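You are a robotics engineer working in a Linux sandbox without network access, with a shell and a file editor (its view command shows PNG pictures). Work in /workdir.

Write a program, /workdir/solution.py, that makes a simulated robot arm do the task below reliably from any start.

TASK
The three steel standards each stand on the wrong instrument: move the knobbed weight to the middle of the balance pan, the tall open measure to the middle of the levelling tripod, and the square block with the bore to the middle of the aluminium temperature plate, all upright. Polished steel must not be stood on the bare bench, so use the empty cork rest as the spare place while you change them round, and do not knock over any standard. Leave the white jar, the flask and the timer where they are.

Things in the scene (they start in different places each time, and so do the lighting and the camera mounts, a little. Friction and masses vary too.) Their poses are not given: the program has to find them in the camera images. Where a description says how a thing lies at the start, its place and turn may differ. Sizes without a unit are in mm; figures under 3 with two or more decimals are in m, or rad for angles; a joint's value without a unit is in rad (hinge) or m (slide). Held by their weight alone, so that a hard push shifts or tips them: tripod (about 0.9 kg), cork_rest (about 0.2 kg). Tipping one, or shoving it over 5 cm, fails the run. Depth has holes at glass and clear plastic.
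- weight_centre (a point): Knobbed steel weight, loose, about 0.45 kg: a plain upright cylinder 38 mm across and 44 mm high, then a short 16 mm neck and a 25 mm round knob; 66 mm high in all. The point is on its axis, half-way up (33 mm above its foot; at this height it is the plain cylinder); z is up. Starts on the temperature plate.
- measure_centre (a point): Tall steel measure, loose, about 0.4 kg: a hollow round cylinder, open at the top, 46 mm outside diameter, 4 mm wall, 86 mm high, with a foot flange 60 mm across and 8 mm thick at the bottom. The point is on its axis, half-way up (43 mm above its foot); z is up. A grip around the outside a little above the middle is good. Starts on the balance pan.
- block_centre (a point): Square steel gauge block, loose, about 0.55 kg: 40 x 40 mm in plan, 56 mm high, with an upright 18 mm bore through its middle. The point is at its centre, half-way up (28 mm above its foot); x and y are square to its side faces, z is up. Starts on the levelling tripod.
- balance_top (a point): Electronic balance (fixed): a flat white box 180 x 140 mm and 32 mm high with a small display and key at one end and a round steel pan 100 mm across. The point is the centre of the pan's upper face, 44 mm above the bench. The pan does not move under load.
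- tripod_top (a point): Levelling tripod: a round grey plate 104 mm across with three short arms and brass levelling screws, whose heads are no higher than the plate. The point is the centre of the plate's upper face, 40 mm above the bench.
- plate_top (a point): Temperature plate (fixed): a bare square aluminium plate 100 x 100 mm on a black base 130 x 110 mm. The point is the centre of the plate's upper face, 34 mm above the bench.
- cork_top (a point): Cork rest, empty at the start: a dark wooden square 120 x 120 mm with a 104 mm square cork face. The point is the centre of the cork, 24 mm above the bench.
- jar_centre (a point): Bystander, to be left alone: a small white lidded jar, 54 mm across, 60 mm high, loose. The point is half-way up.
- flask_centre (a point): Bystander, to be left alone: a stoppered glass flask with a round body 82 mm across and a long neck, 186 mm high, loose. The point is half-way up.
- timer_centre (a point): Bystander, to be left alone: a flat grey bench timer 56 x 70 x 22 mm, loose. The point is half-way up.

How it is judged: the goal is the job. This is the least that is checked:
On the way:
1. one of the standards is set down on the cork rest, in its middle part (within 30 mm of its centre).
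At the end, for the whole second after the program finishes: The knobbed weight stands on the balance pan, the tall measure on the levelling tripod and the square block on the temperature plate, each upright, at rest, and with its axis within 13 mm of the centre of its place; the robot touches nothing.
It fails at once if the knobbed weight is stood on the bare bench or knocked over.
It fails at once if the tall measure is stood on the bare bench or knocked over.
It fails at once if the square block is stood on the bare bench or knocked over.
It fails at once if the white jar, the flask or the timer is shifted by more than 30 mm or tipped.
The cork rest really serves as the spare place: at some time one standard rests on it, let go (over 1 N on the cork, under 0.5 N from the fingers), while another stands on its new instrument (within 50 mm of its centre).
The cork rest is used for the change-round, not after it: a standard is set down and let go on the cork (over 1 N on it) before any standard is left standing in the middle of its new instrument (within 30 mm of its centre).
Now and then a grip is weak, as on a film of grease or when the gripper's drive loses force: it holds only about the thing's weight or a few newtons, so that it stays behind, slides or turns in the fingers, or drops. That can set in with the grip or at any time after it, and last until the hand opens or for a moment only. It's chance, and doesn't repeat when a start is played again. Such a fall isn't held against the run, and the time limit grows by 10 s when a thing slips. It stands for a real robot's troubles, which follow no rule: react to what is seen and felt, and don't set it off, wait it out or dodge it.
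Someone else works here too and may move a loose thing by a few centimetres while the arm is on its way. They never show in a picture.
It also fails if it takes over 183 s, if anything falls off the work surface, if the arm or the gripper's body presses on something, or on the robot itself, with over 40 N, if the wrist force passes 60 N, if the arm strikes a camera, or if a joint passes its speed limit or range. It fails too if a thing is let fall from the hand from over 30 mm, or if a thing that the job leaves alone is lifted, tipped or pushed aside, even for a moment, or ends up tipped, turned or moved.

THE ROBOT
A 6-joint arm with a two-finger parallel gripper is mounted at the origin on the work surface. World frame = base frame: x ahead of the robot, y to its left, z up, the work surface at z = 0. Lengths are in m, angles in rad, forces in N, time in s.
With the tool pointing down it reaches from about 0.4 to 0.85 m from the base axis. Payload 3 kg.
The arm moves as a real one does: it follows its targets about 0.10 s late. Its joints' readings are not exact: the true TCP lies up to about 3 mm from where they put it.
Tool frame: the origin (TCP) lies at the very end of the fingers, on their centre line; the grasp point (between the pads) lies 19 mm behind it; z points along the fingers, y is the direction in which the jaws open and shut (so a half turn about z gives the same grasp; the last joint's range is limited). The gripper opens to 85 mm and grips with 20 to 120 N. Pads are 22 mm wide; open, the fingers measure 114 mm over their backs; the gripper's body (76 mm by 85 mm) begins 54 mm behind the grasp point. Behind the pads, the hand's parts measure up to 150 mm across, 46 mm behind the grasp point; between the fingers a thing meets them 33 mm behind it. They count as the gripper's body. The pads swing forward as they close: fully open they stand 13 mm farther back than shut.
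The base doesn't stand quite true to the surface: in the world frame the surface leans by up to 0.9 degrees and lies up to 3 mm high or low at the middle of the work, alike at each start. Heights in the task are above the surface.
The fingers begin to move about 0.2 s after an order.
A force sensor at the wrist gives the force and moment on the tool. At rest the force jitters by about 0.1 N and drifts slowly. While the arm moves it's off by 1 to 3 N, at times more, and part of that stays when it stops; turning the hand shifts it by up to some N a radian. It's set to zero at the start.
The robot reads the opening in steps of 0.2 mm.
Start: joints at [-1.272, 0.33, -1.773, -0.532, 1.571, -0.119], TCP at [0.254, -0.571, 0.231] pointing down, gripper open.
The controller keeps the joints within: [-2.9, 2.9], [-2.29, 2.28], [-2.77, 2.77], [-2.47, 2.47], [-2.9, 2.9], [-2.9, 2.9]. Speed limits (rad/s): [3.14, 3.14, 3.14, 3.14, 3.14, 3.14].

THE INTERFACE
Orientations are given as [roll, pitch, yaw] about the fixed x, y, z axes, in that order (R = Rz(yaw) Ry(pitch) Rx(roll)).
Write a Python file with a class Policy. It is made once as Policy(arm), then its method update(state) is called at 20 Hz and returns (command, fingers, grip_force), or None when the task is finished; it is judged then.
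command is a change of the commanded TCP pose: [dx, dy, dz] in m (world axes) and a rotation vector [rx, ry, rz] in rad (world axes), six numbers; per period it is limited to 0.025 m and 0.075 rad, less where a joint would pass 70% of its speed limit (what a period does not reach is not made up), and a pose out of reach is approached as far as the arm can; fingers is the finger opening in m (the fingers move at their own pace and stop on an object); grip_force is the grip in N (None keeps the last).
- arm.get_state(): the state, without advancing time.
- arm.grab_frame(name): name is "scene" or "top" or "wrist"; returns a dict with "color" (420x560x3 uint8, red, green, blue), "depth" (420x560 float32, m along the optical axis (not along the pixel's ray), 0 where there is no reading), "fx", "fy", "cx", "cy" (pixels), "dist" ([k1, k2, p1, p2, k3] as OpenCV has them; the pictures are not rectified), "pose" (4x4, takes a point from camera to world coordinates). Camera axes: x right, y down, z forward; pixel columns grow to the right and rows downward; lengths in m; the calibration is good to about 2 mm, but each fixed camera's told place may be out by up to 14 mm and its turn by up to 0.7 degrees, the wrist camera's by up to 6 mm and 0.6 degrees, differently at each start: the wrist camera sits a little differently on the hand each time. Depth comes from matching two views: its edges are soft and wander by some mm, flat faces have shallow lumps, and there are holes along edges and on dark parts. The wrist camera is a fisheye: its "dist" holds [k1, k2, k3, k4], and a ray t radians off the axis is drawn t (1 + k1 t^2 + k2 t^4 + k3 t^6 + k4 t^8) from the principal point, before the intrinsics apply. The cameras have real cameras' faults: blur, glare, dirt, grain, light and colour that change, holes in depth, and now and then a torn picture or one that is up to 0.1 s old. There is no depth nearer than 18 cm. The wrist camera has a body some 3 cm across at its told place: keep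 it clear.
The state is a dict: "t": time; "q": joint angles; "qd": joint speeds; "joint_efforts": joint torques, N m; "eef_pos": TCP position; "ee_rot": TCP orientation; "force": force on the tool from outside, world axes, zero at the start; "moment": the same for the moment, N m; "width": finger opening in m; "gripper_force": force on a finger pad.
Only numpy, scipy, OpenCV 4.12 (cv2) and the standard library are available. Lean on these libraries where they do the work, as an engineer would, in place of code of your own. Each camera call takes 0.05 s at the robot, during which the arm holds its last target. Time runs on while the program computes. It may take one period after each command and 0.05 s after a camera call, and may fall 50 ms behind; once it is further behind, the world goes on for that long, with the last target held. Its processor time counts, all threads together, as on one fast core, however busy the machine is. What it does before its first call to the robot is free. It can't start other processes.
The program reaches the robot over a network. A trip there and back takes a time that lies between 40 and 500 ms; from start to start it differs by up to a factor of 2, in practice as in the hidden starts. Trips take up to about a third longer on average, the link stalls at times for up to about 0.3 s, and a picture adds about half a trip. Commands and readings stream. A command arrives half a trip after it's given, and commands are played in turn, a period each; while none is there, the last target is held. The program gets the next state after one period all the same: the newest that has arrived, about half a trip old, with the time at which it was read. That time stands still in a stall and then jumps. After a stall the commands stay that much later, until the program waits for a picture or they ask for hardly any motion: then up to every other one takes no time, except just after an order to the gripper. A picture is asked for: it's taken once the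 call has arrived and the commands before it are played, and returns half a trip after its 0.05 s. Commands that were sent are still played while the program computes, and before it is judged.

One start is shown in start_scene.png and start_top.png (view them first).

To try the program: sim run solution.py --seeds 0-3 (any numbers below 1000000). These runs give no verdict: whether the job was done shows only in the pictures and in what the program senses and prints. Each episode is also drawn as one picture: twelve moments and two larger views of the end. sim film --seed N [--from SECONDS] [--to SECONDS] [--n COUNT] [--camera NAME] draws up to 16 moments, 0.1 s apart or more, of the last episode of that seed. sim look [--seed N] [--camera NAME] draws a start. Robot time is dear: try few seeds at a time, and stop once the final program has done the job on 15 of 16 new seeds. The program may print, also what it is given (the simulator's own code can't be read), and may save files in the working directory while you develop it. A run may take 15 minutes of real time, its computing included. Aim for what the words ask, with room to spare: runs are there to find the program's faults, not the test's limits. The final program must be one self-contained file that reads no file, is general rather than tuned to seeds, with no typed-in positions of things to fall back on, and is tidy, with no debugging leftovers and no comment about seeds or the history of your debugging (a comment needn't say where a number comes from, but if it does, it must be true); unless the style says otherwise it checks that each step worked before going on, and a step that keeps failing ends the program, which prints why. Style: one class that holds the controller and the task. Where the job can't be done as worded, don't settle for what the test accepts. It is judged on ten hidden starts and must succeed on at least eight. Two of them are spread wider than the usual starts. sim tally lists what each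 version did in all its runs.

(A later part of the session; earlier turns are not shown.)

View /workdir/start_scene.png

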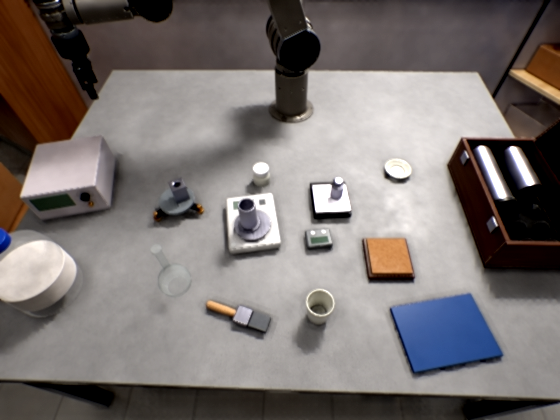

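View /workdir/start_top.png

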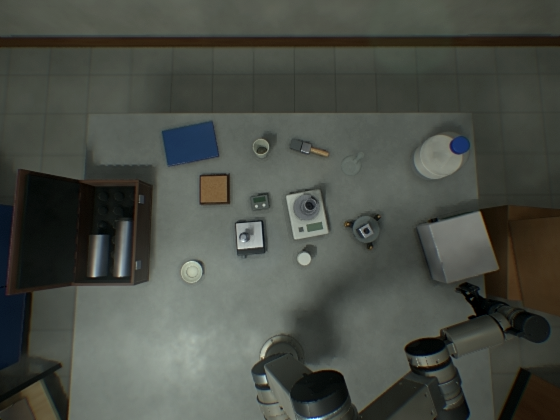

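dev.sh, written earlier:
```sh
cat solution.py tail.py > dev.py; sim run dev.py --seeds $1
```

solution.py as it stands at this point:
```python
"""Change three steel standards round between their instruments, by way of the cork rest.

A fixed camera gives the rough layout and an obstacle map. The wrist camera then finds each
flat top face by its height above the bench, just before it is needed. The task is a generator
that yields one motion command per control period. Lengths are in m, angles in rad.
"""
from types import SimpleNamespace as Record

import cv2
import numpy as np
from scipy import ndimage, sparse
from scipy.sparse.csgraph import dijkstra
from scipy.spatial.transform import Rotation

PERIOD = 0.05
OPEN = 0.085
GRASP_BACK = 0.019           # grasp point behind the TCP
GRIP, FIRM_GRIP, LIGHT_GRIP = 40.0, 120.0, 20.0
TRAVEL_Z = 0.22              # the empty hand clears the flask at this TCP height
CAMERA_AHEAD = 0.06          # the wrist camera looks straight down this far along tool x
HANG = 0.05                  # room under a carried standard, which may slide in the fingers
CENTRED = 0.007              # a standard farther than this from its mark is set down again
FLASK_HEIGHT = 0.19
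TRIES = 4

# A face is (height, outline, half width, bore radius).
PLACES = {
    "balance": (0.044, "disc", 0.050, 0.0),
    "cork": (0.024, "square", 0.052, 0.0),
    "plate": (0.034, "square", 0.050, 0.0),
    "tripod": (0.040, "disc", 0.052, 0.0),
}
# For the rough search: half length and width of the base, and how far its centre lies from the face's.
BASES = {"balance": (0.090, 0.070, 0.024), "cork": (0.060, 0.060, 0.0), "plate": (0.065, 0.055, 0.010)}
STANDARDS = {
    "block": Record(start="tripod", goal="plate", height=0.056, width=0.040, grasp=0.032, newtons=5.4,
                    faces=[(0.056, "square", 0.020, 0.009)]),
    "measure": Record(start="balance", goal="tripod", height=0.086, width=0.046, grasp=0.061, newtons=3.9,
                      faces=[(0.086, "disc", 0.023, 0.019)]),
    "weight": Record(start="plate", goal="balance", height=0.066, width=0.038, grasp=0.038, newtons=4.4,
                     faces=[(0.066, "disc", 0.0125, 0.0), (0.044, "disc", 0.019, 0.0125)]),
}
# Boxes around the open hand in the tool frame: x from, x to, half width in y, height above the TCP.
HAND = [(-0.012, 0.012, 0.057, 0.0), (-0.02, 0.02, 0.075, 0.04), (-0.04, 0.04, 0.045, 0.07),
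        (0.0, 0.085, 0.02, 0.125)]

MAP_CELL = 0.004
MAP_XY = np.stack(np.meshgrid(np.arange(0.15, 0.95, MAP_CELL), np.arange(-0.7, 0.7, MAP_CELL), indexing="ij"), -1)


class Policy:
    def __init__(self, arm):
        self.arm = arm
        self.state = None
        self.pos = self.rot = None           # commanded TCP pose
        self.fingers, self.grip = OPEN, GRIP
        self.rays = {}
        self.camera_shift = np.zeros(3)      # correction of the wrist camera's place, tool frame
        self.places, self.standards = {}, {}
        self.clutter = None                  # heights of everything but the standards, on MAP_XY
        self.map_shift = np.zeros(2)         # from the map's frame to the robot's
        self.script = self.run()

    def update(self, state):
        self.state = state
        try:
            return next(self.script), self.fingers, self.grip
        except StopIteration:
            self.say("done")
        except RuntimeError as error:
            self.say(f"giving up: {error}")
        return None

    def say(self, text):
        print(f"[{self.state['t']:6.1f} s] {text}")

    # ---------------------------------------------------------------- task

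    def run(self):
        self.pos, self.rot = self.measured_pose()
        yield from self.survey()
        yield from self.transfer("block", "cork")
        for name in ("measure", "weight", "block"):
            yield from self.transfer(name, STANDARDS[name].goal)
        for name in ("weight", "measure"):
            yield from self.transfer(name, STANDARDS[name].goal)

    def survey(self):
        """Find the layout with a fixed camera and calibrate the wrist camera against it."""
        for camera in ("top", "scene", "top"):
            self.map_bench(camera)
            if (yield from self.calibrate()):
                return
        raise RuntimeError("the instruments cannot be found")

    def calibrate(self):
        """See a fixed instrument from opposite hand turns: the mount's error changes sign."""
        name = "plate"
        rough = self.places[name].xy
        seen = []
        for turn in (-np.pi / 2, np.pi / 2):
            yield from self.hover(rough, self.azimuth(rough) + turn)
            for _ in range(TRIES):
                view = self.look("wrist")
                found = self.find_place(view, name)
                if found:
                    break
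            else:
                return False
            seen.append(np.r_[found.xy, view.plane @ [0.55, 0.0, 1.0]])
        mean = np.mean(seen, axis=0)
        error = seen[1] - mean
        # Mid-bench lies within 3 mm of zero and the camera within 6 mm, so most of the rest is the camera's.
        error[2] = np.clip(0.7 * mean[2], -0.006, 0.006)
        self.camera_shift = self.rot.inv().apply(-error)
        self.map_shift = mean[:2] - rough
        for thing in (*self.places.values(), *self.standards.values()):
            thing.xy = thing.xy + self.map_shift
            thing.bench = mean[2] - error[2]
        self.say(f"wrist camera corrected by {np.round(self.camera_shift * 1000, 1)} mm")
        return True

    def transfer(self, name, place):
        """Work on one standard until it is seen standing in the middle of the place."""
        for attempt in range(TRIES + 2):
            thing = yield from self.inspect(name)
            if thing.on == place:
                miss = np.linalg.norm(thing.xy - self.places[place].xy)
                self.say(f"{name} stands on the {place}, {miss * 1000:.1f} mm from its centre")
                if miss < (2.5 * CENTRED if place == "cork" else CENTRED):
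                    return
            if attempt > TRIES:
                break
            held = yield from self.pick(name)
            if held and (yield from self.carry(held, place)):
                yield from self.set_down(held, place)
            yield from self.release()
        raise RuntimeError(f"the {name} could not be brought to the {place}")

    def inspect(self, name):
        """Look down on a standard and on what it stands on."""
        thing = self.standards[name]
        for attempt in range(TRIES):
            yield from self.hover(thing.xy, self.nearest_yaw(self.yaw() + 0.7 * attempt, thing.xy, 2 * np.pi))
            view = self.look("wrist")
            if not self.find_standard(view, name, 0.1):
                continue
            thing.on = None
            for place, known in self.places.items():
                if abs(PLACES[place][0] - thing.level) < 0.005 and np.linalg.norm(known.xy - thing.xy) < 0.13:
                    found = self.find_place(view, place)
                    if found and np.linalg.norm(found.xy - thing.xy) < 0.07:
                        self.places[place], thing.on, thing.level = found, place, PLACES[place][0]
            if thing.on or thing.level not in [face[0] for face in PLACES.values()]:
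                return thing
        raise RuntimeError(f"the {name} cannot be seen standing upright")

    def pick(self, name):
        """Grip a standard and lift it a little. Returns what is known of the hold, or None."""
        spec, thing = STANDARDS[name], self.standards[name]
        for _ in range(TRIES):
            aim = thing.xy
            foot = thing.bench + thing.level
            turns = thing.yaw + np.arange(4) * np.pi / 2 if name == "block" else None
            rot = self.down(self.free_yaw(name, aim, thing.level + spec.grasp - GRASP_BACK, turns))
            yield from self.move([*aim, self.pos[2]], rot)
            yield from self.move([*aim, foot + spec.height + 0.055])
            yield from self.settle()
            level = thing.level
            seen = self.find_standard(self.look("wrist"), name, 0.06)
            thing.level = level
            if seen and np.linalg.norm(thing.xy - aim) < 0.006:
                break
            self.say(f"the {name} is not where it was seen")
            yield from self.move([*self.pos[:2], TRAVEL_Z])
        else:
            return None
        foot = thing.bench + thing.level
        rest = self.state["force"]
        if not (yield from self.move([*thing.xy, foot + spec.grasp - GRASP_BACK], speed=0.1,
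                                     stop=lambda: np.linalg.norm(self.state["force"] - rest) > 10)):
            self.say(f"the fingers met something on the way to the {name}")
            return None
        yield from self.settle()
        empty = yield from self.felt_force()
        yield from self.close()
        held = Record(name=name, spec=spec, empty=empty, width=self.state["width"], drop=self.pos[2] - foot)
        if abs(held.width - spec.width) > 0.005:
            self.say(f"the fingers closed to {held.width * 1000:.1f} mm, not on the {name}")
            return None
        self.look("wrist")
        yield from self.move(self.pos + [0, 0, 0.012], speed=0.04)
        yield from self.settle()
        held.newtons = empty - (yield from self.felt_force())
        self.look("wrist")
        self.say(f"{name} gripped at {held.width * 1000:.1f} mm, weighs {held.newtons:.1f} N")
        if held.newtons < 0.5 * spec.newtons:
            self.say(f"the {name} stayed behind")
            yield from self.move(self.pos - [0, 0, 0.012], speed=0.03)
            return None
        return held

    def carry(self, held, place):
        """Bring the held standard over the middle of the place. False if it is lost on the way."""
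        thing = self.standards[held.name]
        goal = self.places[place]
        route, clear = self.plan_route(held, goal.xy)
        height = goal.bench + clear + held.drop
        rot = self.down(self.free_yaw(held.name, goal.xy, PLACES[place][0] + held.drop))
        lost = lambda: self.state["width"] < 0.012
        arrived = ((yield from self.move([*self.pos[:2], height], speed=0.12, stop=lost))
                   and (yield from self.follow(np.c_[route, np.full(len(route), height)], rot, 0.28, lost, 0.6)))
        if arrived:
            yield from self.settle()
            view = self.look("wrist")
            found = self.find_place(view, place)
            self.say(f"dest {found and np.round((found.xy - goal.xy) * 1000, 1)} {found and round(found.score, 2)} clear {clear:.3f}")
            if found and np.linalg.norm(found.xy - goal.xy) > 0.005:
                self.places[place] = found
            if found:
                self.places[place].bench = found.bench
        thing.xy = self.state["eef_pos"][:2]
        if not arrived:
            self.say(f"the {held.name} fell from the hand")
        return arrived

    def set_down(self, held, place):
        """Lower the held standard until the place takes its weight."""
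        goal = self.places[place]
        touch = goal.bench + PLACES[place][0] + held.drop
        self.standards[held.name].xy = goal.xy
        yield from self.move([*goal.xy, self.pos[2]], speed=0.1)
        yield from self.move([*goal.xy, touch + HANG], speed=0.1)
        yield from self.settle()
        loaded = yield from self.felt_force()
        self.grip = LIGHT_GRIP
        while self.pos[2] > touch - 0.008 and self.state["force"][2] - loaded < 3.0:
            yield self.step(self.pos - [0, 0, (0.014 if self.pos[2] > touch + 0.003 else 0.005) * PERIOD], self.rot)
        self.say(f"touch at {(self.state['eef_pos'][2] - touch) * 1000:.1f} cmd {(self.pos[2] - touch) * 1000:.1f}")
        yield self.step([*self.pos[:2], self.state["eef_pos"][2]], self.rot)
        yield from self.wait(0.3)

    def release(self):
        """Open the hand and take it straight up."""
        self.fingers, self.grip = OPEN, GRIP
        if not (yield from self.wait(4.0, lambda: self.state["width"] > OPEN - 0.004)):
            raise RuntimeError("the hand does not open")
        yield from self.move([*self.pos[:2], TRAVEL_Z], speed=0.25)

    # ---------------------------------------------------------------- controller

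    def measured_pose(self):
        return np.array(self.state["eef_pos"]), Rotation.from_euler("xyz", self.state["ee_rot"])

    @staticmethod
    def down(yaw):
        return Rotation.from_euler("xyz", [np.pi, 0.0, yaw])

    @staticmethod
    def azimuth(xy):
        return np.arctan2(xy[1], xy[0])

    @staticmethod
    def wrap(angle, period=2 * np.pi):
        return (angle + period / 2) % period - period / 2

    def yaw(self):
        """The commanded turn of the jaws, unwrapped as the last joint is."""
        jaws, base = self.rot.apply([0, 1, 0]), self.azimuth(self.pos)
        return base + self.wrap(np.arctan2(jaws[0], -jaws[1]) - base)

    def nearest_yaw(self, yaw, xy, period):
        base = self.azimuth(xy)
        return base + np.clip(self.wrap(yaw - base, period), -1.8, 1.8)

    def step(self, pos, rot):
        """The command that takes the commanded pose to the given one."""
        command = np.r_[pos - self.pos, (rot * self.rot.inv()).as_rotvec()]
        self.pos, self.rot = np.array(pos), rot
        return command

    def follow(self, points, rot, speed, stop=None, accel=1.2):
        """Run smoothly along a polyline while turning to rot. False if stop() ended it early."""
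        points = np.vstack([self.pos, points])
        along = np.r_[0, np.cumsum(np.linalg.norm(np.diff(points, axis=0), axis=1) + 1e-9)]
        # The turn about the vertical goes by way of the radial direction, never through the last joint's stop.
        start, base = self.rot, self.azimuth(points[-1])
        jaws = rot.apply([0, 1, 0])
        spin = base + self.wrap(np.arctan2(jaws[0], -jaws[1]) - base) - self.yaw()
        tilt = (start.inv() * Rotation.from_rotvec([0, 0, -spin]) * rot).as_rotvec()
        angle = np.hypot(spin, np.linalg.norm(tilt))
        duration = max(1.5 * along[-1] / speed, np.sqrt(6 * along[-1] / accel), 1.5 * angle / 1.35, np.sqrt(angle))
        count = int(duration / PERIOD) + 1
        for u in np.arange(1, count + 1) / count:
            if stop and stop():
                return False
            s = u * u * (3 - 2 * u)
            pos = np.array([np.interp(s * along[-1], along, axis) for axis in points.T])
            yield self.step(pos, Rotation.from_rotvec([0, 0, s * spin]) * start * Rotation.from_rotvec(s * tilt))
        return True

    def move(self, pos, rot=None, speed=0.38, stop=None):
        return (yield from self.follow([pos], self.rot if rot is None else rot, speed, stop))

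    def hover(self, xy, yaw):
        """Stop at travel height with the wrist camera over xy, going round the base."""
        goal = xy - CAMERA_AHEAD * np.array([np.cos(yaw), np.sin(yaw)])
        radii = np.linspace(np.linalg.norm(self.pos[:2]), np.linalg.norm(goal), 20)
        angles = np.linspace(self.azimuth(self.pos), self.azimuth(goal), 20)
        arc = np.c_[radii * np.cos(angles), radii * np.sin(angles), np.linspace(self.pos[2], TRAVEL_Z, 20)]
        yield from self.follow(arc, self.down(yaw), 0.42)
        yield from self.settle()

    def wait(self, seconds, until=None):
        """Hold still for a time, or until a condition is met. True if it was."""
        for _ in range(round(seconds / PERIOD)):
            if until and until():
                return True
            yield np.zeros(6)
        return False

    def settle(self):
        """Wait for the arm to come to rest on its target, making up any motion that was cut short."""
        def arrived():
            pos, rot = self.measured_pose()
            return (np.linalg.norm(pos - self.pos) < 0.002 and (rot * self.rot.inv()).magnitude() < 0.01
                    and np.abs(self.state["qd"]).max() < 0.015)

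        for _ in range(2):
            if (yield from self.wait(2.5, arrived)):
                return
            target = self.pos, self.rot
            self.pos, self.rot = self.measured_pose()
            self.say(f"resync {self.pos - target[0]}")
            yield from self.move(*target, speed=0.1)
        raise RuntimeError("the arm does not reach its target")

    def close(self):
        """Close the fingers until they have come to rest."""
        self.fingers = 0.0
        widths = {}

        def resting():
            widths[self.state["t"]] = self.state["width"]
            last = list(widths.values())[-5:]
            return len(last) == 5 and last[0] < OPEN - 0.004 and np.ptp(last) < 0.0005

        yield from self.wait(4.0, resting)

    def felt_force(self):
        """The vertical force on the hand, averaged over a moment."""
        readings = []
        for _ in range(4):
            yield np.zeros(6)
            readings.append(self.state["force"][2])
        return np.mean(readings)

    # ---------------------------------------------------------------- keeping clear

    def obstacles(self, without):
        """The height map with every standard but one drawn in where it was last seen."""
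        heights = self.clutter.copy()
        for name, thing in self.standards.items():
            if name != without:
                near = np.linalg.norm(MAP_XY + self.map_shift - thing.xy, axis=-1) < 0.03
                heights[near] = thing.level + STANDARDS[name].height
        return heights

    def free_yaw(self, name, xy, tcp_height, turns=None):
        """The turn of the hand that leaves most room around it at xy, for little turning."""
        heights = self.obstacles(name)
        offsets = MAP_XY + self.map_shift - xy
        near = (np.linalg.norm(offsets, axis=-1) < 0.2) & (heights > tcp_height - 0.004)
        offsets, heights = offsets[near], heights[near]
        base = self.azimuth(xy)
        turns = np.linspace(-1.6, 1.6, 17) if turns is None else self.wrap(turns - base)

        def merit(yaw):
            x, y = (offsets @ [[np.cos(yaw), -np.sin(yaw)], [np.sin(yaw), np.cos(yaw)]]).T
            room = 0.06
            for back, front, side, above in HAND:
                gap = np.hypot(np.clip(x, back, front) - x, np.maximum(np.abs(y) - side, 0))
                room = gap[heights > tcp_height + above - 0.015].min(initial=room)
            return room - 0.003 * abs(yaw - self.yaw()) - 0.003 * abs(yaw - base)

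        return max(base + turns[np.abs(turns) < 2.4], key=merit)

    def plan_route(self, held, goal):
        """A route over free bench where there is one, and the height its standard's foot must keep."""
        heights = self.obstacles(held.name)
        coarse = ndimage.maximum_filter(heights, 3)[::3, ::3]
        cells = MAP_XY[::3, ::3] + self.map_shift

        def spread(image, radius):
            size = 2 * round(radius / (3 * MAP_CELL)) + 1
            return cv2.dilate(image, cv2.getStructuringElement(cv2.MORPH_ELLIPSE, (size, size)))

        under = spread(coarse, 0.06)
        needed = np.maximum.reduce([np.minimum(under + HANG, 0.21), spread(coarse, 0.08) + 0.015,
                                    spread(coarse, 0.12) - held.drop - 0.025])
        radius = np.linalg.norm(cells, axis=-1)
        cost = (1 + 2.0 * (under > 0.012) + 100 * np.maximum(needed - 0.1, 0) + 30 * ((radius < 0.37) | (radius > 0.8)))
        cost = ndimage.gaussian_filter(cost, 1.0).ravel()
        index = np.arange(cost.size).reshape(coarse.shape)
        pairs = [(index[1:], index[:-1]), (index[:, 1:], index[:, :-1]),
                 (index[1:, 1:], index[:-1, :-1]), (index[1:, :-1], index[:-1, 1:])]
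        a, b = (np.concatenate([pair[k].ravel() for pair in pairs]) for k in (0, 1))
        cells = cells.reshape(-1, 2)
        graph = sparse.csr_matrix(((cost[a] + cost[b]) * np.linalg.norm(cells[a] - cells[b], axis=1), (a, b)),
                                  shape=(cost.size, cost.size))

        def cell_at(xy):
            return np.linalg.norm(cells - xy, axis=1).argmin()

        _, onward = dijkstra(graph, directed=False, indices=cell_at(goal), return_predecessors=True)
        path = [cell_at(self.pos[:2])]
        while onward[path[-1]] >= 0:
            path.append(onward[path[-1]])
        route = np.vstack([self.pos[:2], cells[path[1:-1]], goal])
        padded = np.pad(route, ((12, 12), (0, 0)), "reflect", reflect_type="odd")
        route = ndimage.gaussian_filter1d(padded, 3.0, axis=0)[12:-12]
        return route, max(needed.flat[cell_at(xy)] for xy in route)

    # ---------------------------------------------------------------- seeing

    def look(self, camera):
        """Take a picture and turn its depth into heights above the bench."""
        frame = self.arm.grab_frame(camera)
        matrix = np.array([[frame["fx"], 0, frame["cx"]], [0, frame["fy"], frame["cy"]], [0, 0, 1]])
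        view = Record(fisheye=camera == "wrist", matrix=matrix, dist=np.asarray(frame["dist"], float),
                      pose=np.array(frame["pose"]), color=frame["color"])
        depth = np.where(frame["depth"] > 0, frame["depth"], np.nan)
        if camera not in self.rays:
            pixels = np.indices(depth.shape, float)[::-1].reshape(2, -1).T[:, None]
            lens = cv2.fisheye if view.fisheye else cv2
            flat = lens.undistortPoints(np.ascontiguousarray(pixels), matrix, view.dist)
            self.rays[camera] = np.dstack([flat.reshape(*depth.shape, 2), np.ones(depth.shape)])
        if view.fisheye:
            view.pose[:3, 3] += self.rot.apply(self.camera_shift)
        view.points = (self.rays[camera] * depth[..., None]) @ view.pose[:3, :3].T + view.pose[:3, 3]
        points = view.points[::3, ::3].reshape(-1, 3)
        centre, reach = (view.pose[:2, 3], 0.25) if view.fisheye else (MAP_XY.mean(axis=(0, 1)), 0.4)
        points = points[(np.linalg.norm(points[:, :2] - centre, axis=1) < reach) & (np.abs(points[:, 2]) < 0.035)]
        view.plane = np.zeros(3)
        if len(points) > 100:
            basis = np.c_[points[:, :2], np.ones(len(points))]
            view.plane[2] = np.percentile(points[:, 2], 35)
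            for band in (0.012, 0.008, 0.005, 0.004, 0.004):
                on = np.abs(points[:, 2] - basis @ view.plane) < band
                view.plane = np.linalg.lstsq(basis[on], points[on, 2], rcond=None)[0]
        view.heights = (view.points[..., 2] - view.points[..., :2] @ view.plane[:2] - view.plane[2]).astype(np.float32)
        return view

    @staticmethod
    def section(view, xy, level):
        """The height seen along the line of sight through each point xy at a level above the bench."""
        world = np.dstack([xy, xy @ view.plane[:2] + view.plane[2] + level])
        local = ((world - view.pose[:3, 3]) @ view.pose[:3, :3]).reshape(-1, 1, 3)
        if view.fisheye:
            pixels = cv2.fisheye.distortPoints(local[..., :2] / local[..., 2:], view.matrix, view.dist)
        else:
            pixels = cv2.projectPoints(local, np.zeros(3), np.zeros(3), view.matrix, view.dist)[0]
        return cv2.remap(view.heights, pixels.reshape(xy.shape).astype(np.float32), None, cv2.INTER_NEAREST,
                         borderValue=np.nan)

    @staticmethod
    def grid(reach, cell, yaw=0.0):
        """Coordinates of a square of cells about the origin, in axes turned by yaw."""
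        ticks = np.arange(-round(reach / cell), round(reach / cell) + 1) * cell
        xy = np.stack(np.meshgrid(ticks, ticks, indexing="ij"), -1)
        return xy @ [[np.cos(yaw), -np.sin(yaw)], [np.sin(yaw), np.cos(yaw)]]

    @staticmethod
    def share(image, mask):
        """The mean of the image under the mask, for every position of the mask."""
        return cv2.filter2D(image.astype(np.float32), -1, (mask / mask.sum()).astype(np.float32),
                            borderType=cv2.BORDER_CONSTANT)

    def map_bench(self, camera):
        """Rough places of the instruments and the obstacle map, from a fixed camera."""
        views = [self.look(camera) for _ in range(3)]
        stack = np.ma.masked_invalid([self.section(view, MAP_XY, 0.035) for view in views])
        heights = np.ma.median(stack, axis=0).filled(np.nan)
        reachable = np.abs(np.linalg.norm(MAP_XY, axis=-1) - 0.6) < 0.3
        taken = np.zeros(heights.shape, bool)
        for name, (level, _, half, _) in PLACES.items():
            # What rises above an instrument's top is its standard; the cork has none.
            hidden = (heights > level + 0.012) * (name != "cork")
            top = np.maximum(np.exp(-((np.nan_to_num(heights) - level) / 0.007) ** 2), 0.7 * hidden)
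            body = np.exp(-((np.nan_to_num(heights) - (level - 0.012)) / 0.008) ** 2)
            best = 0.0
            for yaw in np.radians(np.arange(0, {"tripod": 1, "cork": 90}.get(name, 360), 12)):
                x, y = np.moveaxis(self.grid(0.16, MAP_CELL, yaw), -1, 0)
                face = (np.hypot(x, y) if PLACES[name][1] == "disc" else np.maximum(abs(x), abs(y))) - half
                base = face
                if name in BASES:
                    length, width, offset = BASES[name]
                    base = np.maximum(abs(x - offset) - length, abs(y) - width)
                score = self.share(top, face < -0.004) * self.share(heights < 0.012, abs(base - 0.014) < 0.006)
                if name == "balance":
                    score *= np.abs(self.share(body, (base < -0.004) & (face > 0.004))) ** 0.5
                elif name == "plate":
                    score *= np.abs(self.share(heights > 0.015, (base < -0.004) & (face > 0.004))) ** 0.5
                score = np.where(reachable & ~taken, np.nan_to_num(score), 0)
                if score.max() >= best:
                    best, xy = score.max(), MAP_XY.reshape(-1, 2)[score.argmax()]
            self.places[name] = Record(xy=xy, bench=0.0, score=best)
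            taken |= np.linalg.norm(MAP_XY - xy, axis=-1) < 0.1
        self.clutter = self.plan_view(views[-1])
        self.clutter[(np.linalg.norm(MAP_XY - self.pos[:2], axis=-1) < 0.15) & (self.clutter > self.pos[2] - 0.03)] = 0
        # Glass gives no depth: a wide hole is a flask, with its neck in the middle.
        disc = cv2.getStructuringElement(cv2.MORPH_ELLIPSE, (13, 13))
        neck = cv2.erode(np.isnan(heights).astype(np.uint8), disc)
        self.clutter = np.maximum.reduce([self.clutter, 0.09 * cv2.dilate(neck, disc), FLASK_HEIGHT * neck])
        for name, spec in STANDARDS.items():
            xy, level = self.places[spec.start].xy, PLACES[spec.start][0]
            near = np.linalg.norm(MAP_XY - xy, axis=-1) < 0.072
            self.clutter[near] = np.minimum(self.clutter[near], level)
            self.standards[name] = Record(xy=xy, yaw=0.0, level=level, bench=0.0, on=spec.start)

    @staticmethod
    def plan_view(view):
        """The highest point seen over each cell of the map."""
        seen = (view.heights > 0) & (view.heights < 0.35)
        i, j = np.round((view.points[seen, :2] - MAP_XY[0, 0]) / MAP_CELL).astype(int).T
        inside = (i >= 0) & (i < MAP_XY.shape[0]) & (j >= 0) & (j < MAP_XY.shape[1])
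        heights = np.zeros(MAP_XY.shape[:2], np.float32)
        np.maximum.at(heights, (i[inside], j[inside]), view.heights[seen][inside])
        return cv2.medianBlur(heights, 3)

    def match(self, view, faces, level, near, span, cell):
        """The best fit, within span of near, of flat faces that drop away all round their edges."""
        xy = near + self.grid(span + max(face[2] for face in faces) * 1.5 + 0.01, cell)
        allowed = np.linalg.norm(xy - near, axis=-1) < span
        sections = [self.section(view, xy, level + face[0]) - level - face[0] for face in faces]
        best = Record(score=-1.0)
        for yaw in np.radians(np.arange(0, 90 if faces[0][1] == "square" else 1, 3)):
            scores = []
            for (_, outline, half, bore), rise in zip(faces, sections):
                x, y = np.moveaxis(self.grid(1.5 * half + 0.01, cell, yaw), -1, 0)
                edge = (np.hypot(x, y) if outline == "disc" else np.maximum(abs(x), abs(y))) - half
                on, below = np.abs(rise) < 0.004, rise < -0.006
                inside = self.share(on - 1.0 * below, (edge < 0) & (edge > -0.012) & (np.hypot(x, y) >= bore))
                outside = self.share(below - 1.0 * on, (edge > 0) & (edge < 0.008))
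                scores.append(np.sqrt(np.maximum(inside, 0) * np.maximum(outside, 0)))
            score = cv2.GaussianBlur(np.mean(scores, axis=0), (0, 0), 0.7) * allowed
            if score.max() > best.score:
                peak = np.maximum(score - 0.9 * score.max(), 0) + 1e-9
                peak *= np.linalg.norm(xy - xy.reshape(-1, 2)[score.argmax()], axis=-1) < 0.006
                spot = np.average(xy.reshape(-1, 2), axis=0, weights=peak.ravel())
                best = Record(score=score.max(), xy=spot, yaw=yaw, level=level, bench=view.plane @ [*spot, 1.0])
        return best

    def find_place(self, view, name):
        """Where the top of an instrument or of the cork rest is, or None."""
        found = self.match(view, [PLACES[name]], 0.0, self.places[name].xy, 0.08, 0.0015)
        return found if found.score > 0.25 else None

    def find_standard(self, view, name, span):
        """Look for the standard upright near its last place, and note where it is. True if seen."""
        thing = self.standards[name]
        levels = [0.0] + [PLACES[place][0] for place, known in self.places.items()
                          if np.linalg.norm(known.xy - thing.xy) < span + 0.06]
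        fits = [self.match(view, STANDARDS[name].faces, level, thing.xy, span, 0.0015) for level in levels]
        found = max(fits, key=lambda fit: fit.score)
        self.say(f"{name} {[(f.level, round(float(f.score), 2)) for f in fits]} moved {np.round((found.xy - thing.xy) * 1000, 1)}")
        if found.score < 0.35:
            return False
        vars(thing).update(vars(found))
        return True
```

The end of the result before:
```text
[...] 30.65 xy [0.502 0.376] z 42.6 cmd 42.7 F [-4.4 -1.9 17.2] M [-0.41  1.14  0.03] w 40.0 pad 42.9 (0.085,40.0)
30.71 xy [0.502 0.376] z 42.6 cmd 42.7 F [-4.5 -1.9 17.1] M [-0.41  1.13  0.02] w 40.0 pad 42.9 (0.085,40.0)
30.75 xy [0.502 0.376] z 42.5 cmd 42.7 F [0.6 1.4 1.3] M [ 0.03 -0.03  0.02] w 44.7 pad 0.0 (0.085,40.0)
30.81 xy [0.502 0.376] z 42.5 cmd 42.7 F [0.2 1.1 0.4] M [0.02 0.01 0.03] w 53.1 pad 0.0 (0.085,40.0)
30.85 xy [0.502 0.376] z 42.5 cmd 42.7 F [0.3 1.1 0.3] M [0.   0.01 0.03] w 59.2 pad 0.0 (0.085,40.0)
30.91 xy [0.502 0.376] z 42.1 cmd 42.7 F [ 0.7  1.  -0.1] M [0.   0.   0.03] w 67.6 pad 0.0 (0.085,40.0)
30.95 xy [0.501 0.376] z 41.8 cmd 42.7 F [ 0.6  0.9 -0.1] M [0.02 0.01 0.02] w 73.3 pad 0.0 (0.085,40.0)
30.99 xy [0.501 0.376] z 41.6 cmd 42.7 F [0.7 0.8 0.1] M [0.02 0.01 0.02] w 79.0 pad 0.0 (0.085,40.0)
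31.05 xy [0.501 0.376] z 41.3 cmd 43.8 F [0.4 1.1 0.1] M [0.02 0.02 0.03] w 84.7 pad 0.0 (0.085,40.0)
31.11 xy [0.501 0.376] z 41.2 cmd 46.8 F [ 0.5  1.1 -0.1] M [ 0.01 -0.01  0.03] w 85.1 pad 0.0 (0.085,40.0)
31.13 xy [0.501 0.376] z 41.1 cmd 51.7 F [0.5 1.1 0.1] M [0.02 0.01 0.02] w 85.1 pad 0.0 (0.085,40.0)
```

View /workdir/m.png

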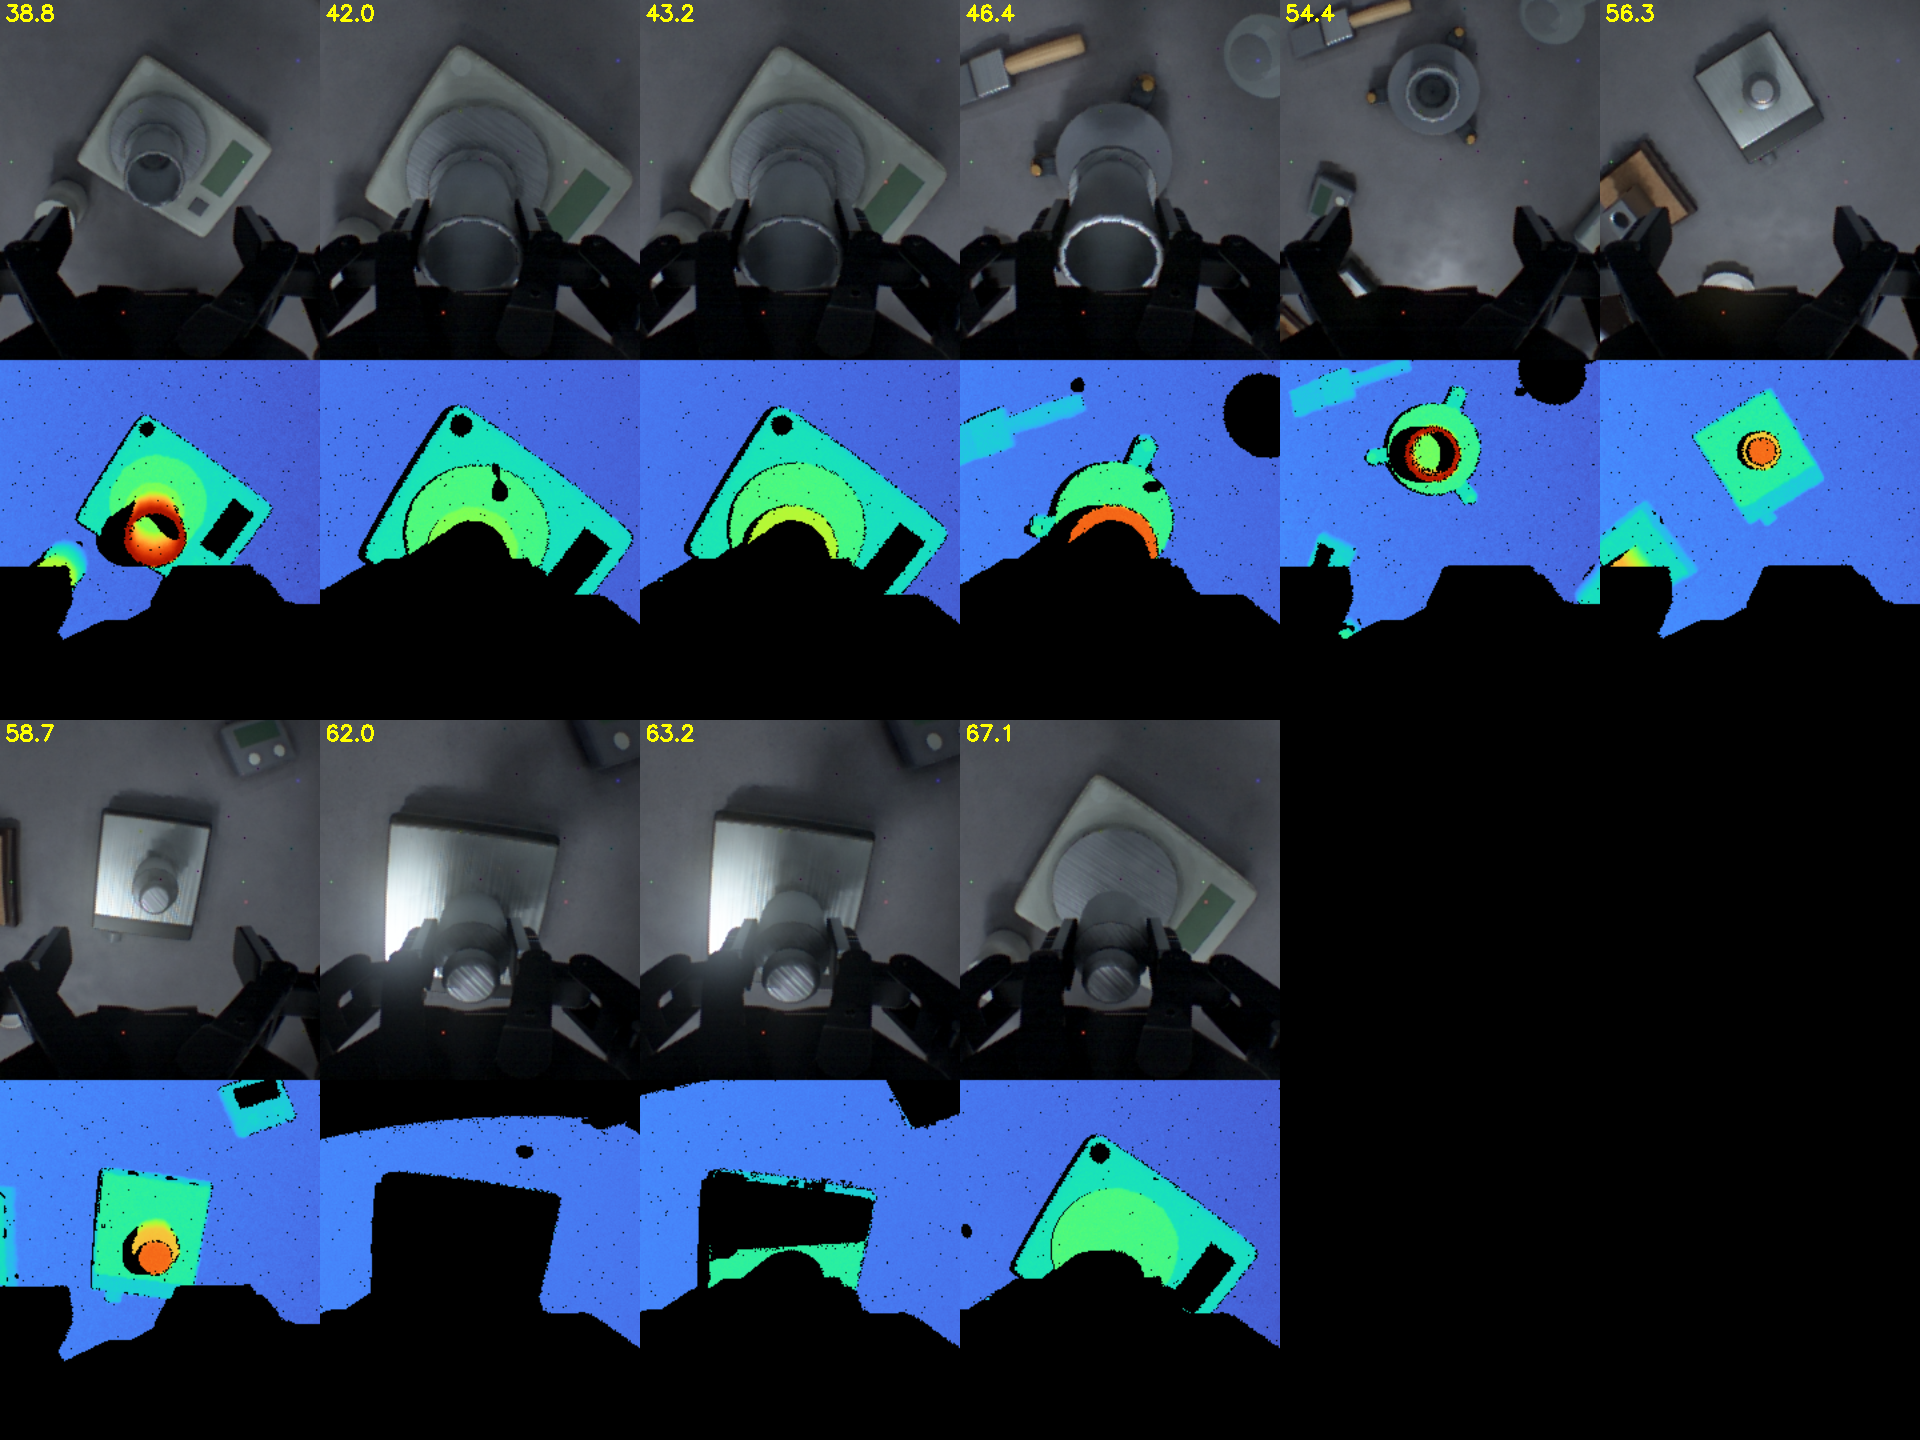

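```bash
cd /workdir; sed -i 's/= 40.0, 120.0, 20.0/= 22.0, 120.0, 20.0/' solution.py; time sh dev.sh 2-7 > o.txt; grep -v '\] moved \[ *-\?[0-9]\.[0-9]* *-\?[0-9]\.[0-9]* *\]' o.txt
```

```text
seed 2: ran (96.29 s, 3.14 s of it while the program computed)
  peaks (forces smoothed over 0.04 s; joint_speed as a share of its limit): {'wrist_N': 20.31, 'joint_speed': 0.46}; upsets: ['cork_rest was moved 19 mm at 21.4 s']
  printed:
    LOG 3
    [   9.0 s] wrist camera corrected by [ 4.7 -1.2  0.8] mm
    [  18.0 s] block gripped at 39.8 mm, weighs 6.7 N
    [  22.6 s] dest [ 26.  -14.6] 0.6600000262260437 clear 0.090
    [  28.4 s] touch at 0.7 cmd -1.4
    [  31.8 s] block stands on the cork, 1.4 mm from its centre
    [  33.9 s] measure [(0.0, 0.07), (0.044, 0.53)] moved [12.  5.]
    [  39.9 s] measure gripped at 46.3 mm, weighs 4.3 N
    [  43.8 s] dest [1.5 0.6] 0.47999998927116394 clear 0.094
    [  49.1 s] touch at 0.7 cmd -1.6
    [  51.9 s] measure stands on the tripod, 1.1 mm from its centre
    [  53.8 s] weight [(0.0, 0.03), (0.034, 0.63)] moved [13.6 -6.8]
    [  60.2 s] weight gripped at 37.0 mm, weighs 5.2 N
    [  63.1 s] dest [-0.8 -1.2] 0.5600000023841858 clear 0.094
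    [  67.8 s] touch at 0.8 cmd -1.1
    [  70.6 s] weight stands on the balance, 2.4 mm from its centre
    [  79.1 s] block gripped at 39.8 mm, weighs 6.5 N
    [  82.2 s] dest [ 1.  -0.4] 0.4399999976158142 clear 0.084
    [  87.1 s] touch at 0.4 cmd -1.6
    [  90.2 s] block stands on the plate, 2.3 mm from its centre
    [  92.4 s] weight stands on the balance, 2.3 mm from its centre
    [  94.7 s] measure stands on the tripod, 1.4 mm from its centre
    [  94.7 s] done
seed 3: ran (119.74 s, 3.95 s of it while the program computed)
  peaks (forces smoothed over 0.04 s; joint_speed as a share of its limit): {'wrist_N': 19.34, 'joint_speed': 0.46}; upsets: ['cork_rest was moved 25 mm at 2.6 s']
  printed:
    LOG 4
    [   9.1 s] wrist camera corrected by [0.6 1.5 2.8] mm
    [  17.6 s] block gripped at 39.8 mm, weighs 3.7 N
    [  18.6 s] the block fell from the hand
    [  27.8 s] block gripped at 39.8 mm, weighs 2.0 N
    [  27.8 s] the block stayed behind
    [  37.8 s] block gripped at 39.8 mm, weighs 6.2 N
    [  44.2 s] dest [-14.4  14.9] 0.41999998688697815 clear 0.099
    [  50.2 s] touch at 0.8 cmd -0.9
    [  53.4 s] block stands on the cork, 1.3 mm from its centre
    [  61.8 s] measure gripped at 46.3 mm, weighs 3.5 N
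    [  65.4 s] dest [ 1.5 -1.3] 0.47999998927116394 clear 0.094
    [  70.7 s] touch at 0.9 cmd -2.1
    [  73.6 s] measure stands on the tripod, 0.5 mm from its centre
    [  81.8 s] weight gripped at 37.2 mm, weighs 4.9 N
    [  84.6 s] dest [ 0.2 -1.8] 0.5600000023841858 clear 0.094
    [  89.3 s] touch at 0.7 cmd -1.6
    [  92.4 s] weight stands on the balance, 0.8 mm from its centre
    [ 101.3 s] block gripped at 39.8 mm, weighs 6.2 N
    [ 105.6 s] dest [ 0.9 -2.6] 0.4399999976158142 clear 0.084
    [ 110.5 s] touch at 0.4 cmd -1.9
    [ 113.6 s] block stands on the plate, 1.4 mm from its centre
    [ 115.8 s] weight stands on the balance, 0.7 mm from its centre
    [ 118.1 s] measure stands on the tripod, 1.0 mm from its centre
    [ 118.1 s] done
seed 4: ran (114.42 s, 3.28 s of it while the program computed)
  peaks (forces smoothed over 0.04 s; joint_speed as a share of its limit): {'wrist_N': 17.86, 'joint_speed': 0.46}
  printed:
    LOG 2
    [   9.1 s] wrist camera corrected by [-0.3  1.2 -1.2] mm
    [  11.2 s] block [(0.0, 0.02), (0.04, 0.71)] moved [-21.1  -8.4]
    [  17.9 s] block gripped at 40.0 mm, weighs 6.7 N
    [  22.3 s] dest [7.2 0.9] 0.550000011920929 clear 0.090
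    [  28.2 s] touch at 0.9 cmd -1.1
    [  31.3 s] block stands on the cork, 0.5 mm from its centre
    [  33.8 s] measure [(0.0, 0.03), (0.044, 0.48)] moved [  6.  -11.7]
    [  41.5 s] measure gripped at 44.7 mm, weighs 3.1 N
    [  47.2 s] dest [1.8 0.8] 0.46000000834465027 clear 0.094
    [  52.6 s] touch at 1.0 cmd -1.1
    [  55.4 s] measure stands on the tripod, 2.1 mm from its centre
    [  64.5 s] weight gripped at 37.2 mm, weighs 2.7 N
    [  65.5 s] the weight fell from the hand
    [  74.8 s] weight gripped at 37.0 mm, weighs 5.2 N
    [  78.7 s] dest [-0.2 -1.1] 0.550000011920929 clear 0.094
    [  83.4 s] touch at 0.9 cmd -1.4
    [  86.4 s] weight stands on the balance, 0.4 mm from its centre
    [  95.5 s] block gripped at 39.8 mm, weighs 6.3 N
    [  98.5 s] dest [-0.1 -2.7] 0.49000000953674316 clear 0.084
    [ 103.5 s] touch at 0.8 cmd -1.6
    [ 106.3 s] block stands on the plate, 2.6 mm from its centre
    [ 109.2 s] weight stands on the balance, 0.8 mm from its centre
    [ 112.8 s] measure stands on the tripod, 2.7 mm from its centre
    [ 112.8 s] done
seed 5: ran (100.19 s, 3.18 s of it while the program computed)
  peaks (forces smoothed over 0.04 s; joint_speed as a share of its limit): {'wrist_N': 13.37, 'joint_speed': 0.46}
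  printed:
    LOG 1
    [   8.3 s] wrist camera corrected by [-3.7 -0.9  1.1] mm
    [  18.9 s] block gripped at 40.0 mm, weighs 5.4 N
    [  23.3 s] dest [-5.5 -5.4] 0.5 clear 0.095
    [  28.8 s] touch at 0.7 cmd -0.9
    [  31.8 s] block stands on the cork, 0.6 mm from its centre
    [  39.9 s] measure gripped at 45.9 mm, weighs 4.7 N
    [  44.9 s] dest [ 1.3 -1.7] 0.44999998807907104 clear 0.094
    [  49.9 s] touch at 1.1 cmd -0.9
    [  52.7 s] measure stands on the tripod, 1.6 mm from its centre
    [  60.7 s] weight gripped at 37.4 mm, weighs 3.8 N
    [  64.6 s] dest [-0.2 -0.5] 0.550000011920929 clear 0.094
    [  69.3 s] touch at 0.8 cmd -1.4
    [  72.0 s] weight stands on the balance, 1.8 mm from its centre
    [  81.4 s] block gripped at 40.2 mm, weighs 5.2 N
    [  84.7 s] dest [ 0.9 -0.2] 0.41999998688697815 clear 0.084
    [  89.5 s] touch at 0.7 cmd -1.4
    [  92.6 s] block stands on the plate, 1.5 mm from its centre
    [  95.2 s] weight stands on the balance, 1.9 mm from its centre
    [  98.7 s] measure stands on the tripod, 0.5 mm from its centre
    [  98.7 s] done
seed 6: ran (96.49 s, 3.09 s of it while the program computed)
  peaks (forces smoothed over 0.04 s; joint_speed as a share of its limit): {'wrist_N': 18.71, 'joint_speed': 0.45}
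  printed:
    LOG 5
    [   8.3 s] wrist camera corrected by [ 1.3 -0.2  6. ] mm
    [  10.8 s] block [(0.0, 0.02), (0.04, 0.73)] moved [18.1 -4.6]
    [  17.6 s] block gripped at 40.2 mm, weighs 6.7 N
    [  22.7 s] dest [ 1.2 -7.4] 0.5699999928474426 clear 0.107
    [  28.4 s] touch at 1.0 cmd -0.9
    [  31.4 s] block stands on the cork, 0.7 mm from its centre
    [  40.6 s] measure gripped at 46.1 mm, weighs 4.3 N
    [  43.1 s] dest [ 1.6 -1. ] 0.4699999988079071 clear 0.094
    [  48.4 s] touch at 1.1 cmd -1.9
    [  51.2 s] measure stands on the tripod, 0.9 mm from its centre
    [  59.9 s] weight gripped at 37.0 mm, weighs 3.9 N
    [  62.8 s] dest [ 1.1 -1.7] 0.5600000023841858 clear 0.094
    [  67.5 s] touch at 0.9 cmd -1.1
    [  70.5 s] weight stands on the balance, 1.9 mm from its centre
    [  80.0 s] block gripped at 40.4 mm, weighs 6.3 N
    [  82.9 s] dest [ 0.2 -2.4] 0.4699999988079071 clear 0.084
    [  87.8 s] touch at 0.5 cmd -1.4
    [  90.8 s] block stands on the plate, 1.6 mm from its centre
    [  93.0 s] weight stands on the balance, 1.5 mm from its centre
    [  94.9 s] measure stands on the tripod, 1.6 mm from its centre
    [  94.9 s] done
seed 7: ran (101.07 s, 3.13 s of it while the program computed)
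  peaks (forces smoothed over 0.04 s; joint_speed as a share of its limit): {'wrist_N': 16.99, 'joint_speed': 0.46}
  printed:
    LOG 6
    [   8.4 s] wrist camera corrected by [2.  2.5 3.7] mm
    [  10.4 s] block [(0.0, 0.03), (0.04, 0.74)] moved [-0.2 13.6]
    [  17.6 s] block gripped at 39.8 mm, weighs 4.5 N
    [  22.5 s] dest [0.8 7.5] 0.550000011920929 clear 0.092
    [  28.3 s] touch at 0.7 cmd -1.4
    [  31.4 s] block stands on the cork, 0.9 mm from its centre
    [  41.0 s] measure gripped at 45.1 mm, weighs 4.5 N
    [  44.2 s] dest [ 1.5 -2.3] 0.4699999988079071 clear 0.094
    [  49.4 s] touch at 1.0 cmd -1.1
    [  52.3 s] measure stands on the tripod, 2.0 mm from its centre
    [  60.9 s] weight gripped at 37.2 mm, weighs 4.5 N
    [  64.1 s] dest [ 1.3 -1.1] 0.5600000023841858 clear 0.094
    [  68.8 s] touch at 0.7 cmd -1.4
    [  71.8 s] weight stands on the balance, 1.3 mm from its centre
    [  82.3 s] block gripped at 40.2 mm, weighs 4.6 N
    [  86.9 s] dest [ 1.  -2.3] 0.46000000834465027 clear 0.084
    [  91.7 s] touch at 1.1 cmd -1.1
    [  94.8 s] block stands on the plate, 1.5 mm from its centre
    [  97.3 s] weight stands on the balance, 1.4 mm from its centre
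    [  99.4 s] measure stands on the tripod, 1.6 mm from its centre
    [  99.4 s] done
seed 2 drawn, picture: /workdir/pics/film_11_2.png
seed 3 drawn, picture: /workdir/pics/film_11_3.png
seed 4 drawn, picture: /workdir/pics/film_11_4.png
seed 5 drawn, picture: /workdir/pics/film_11_5.png
seed 6 drawn, picture: /workdir/pics/film_11_6.png
seed 7 drawn, picture: /workdir/pics/film_11_7.png
6 run

real	3m34.734s
user	0m0.044s
sys	0m0.003s
```

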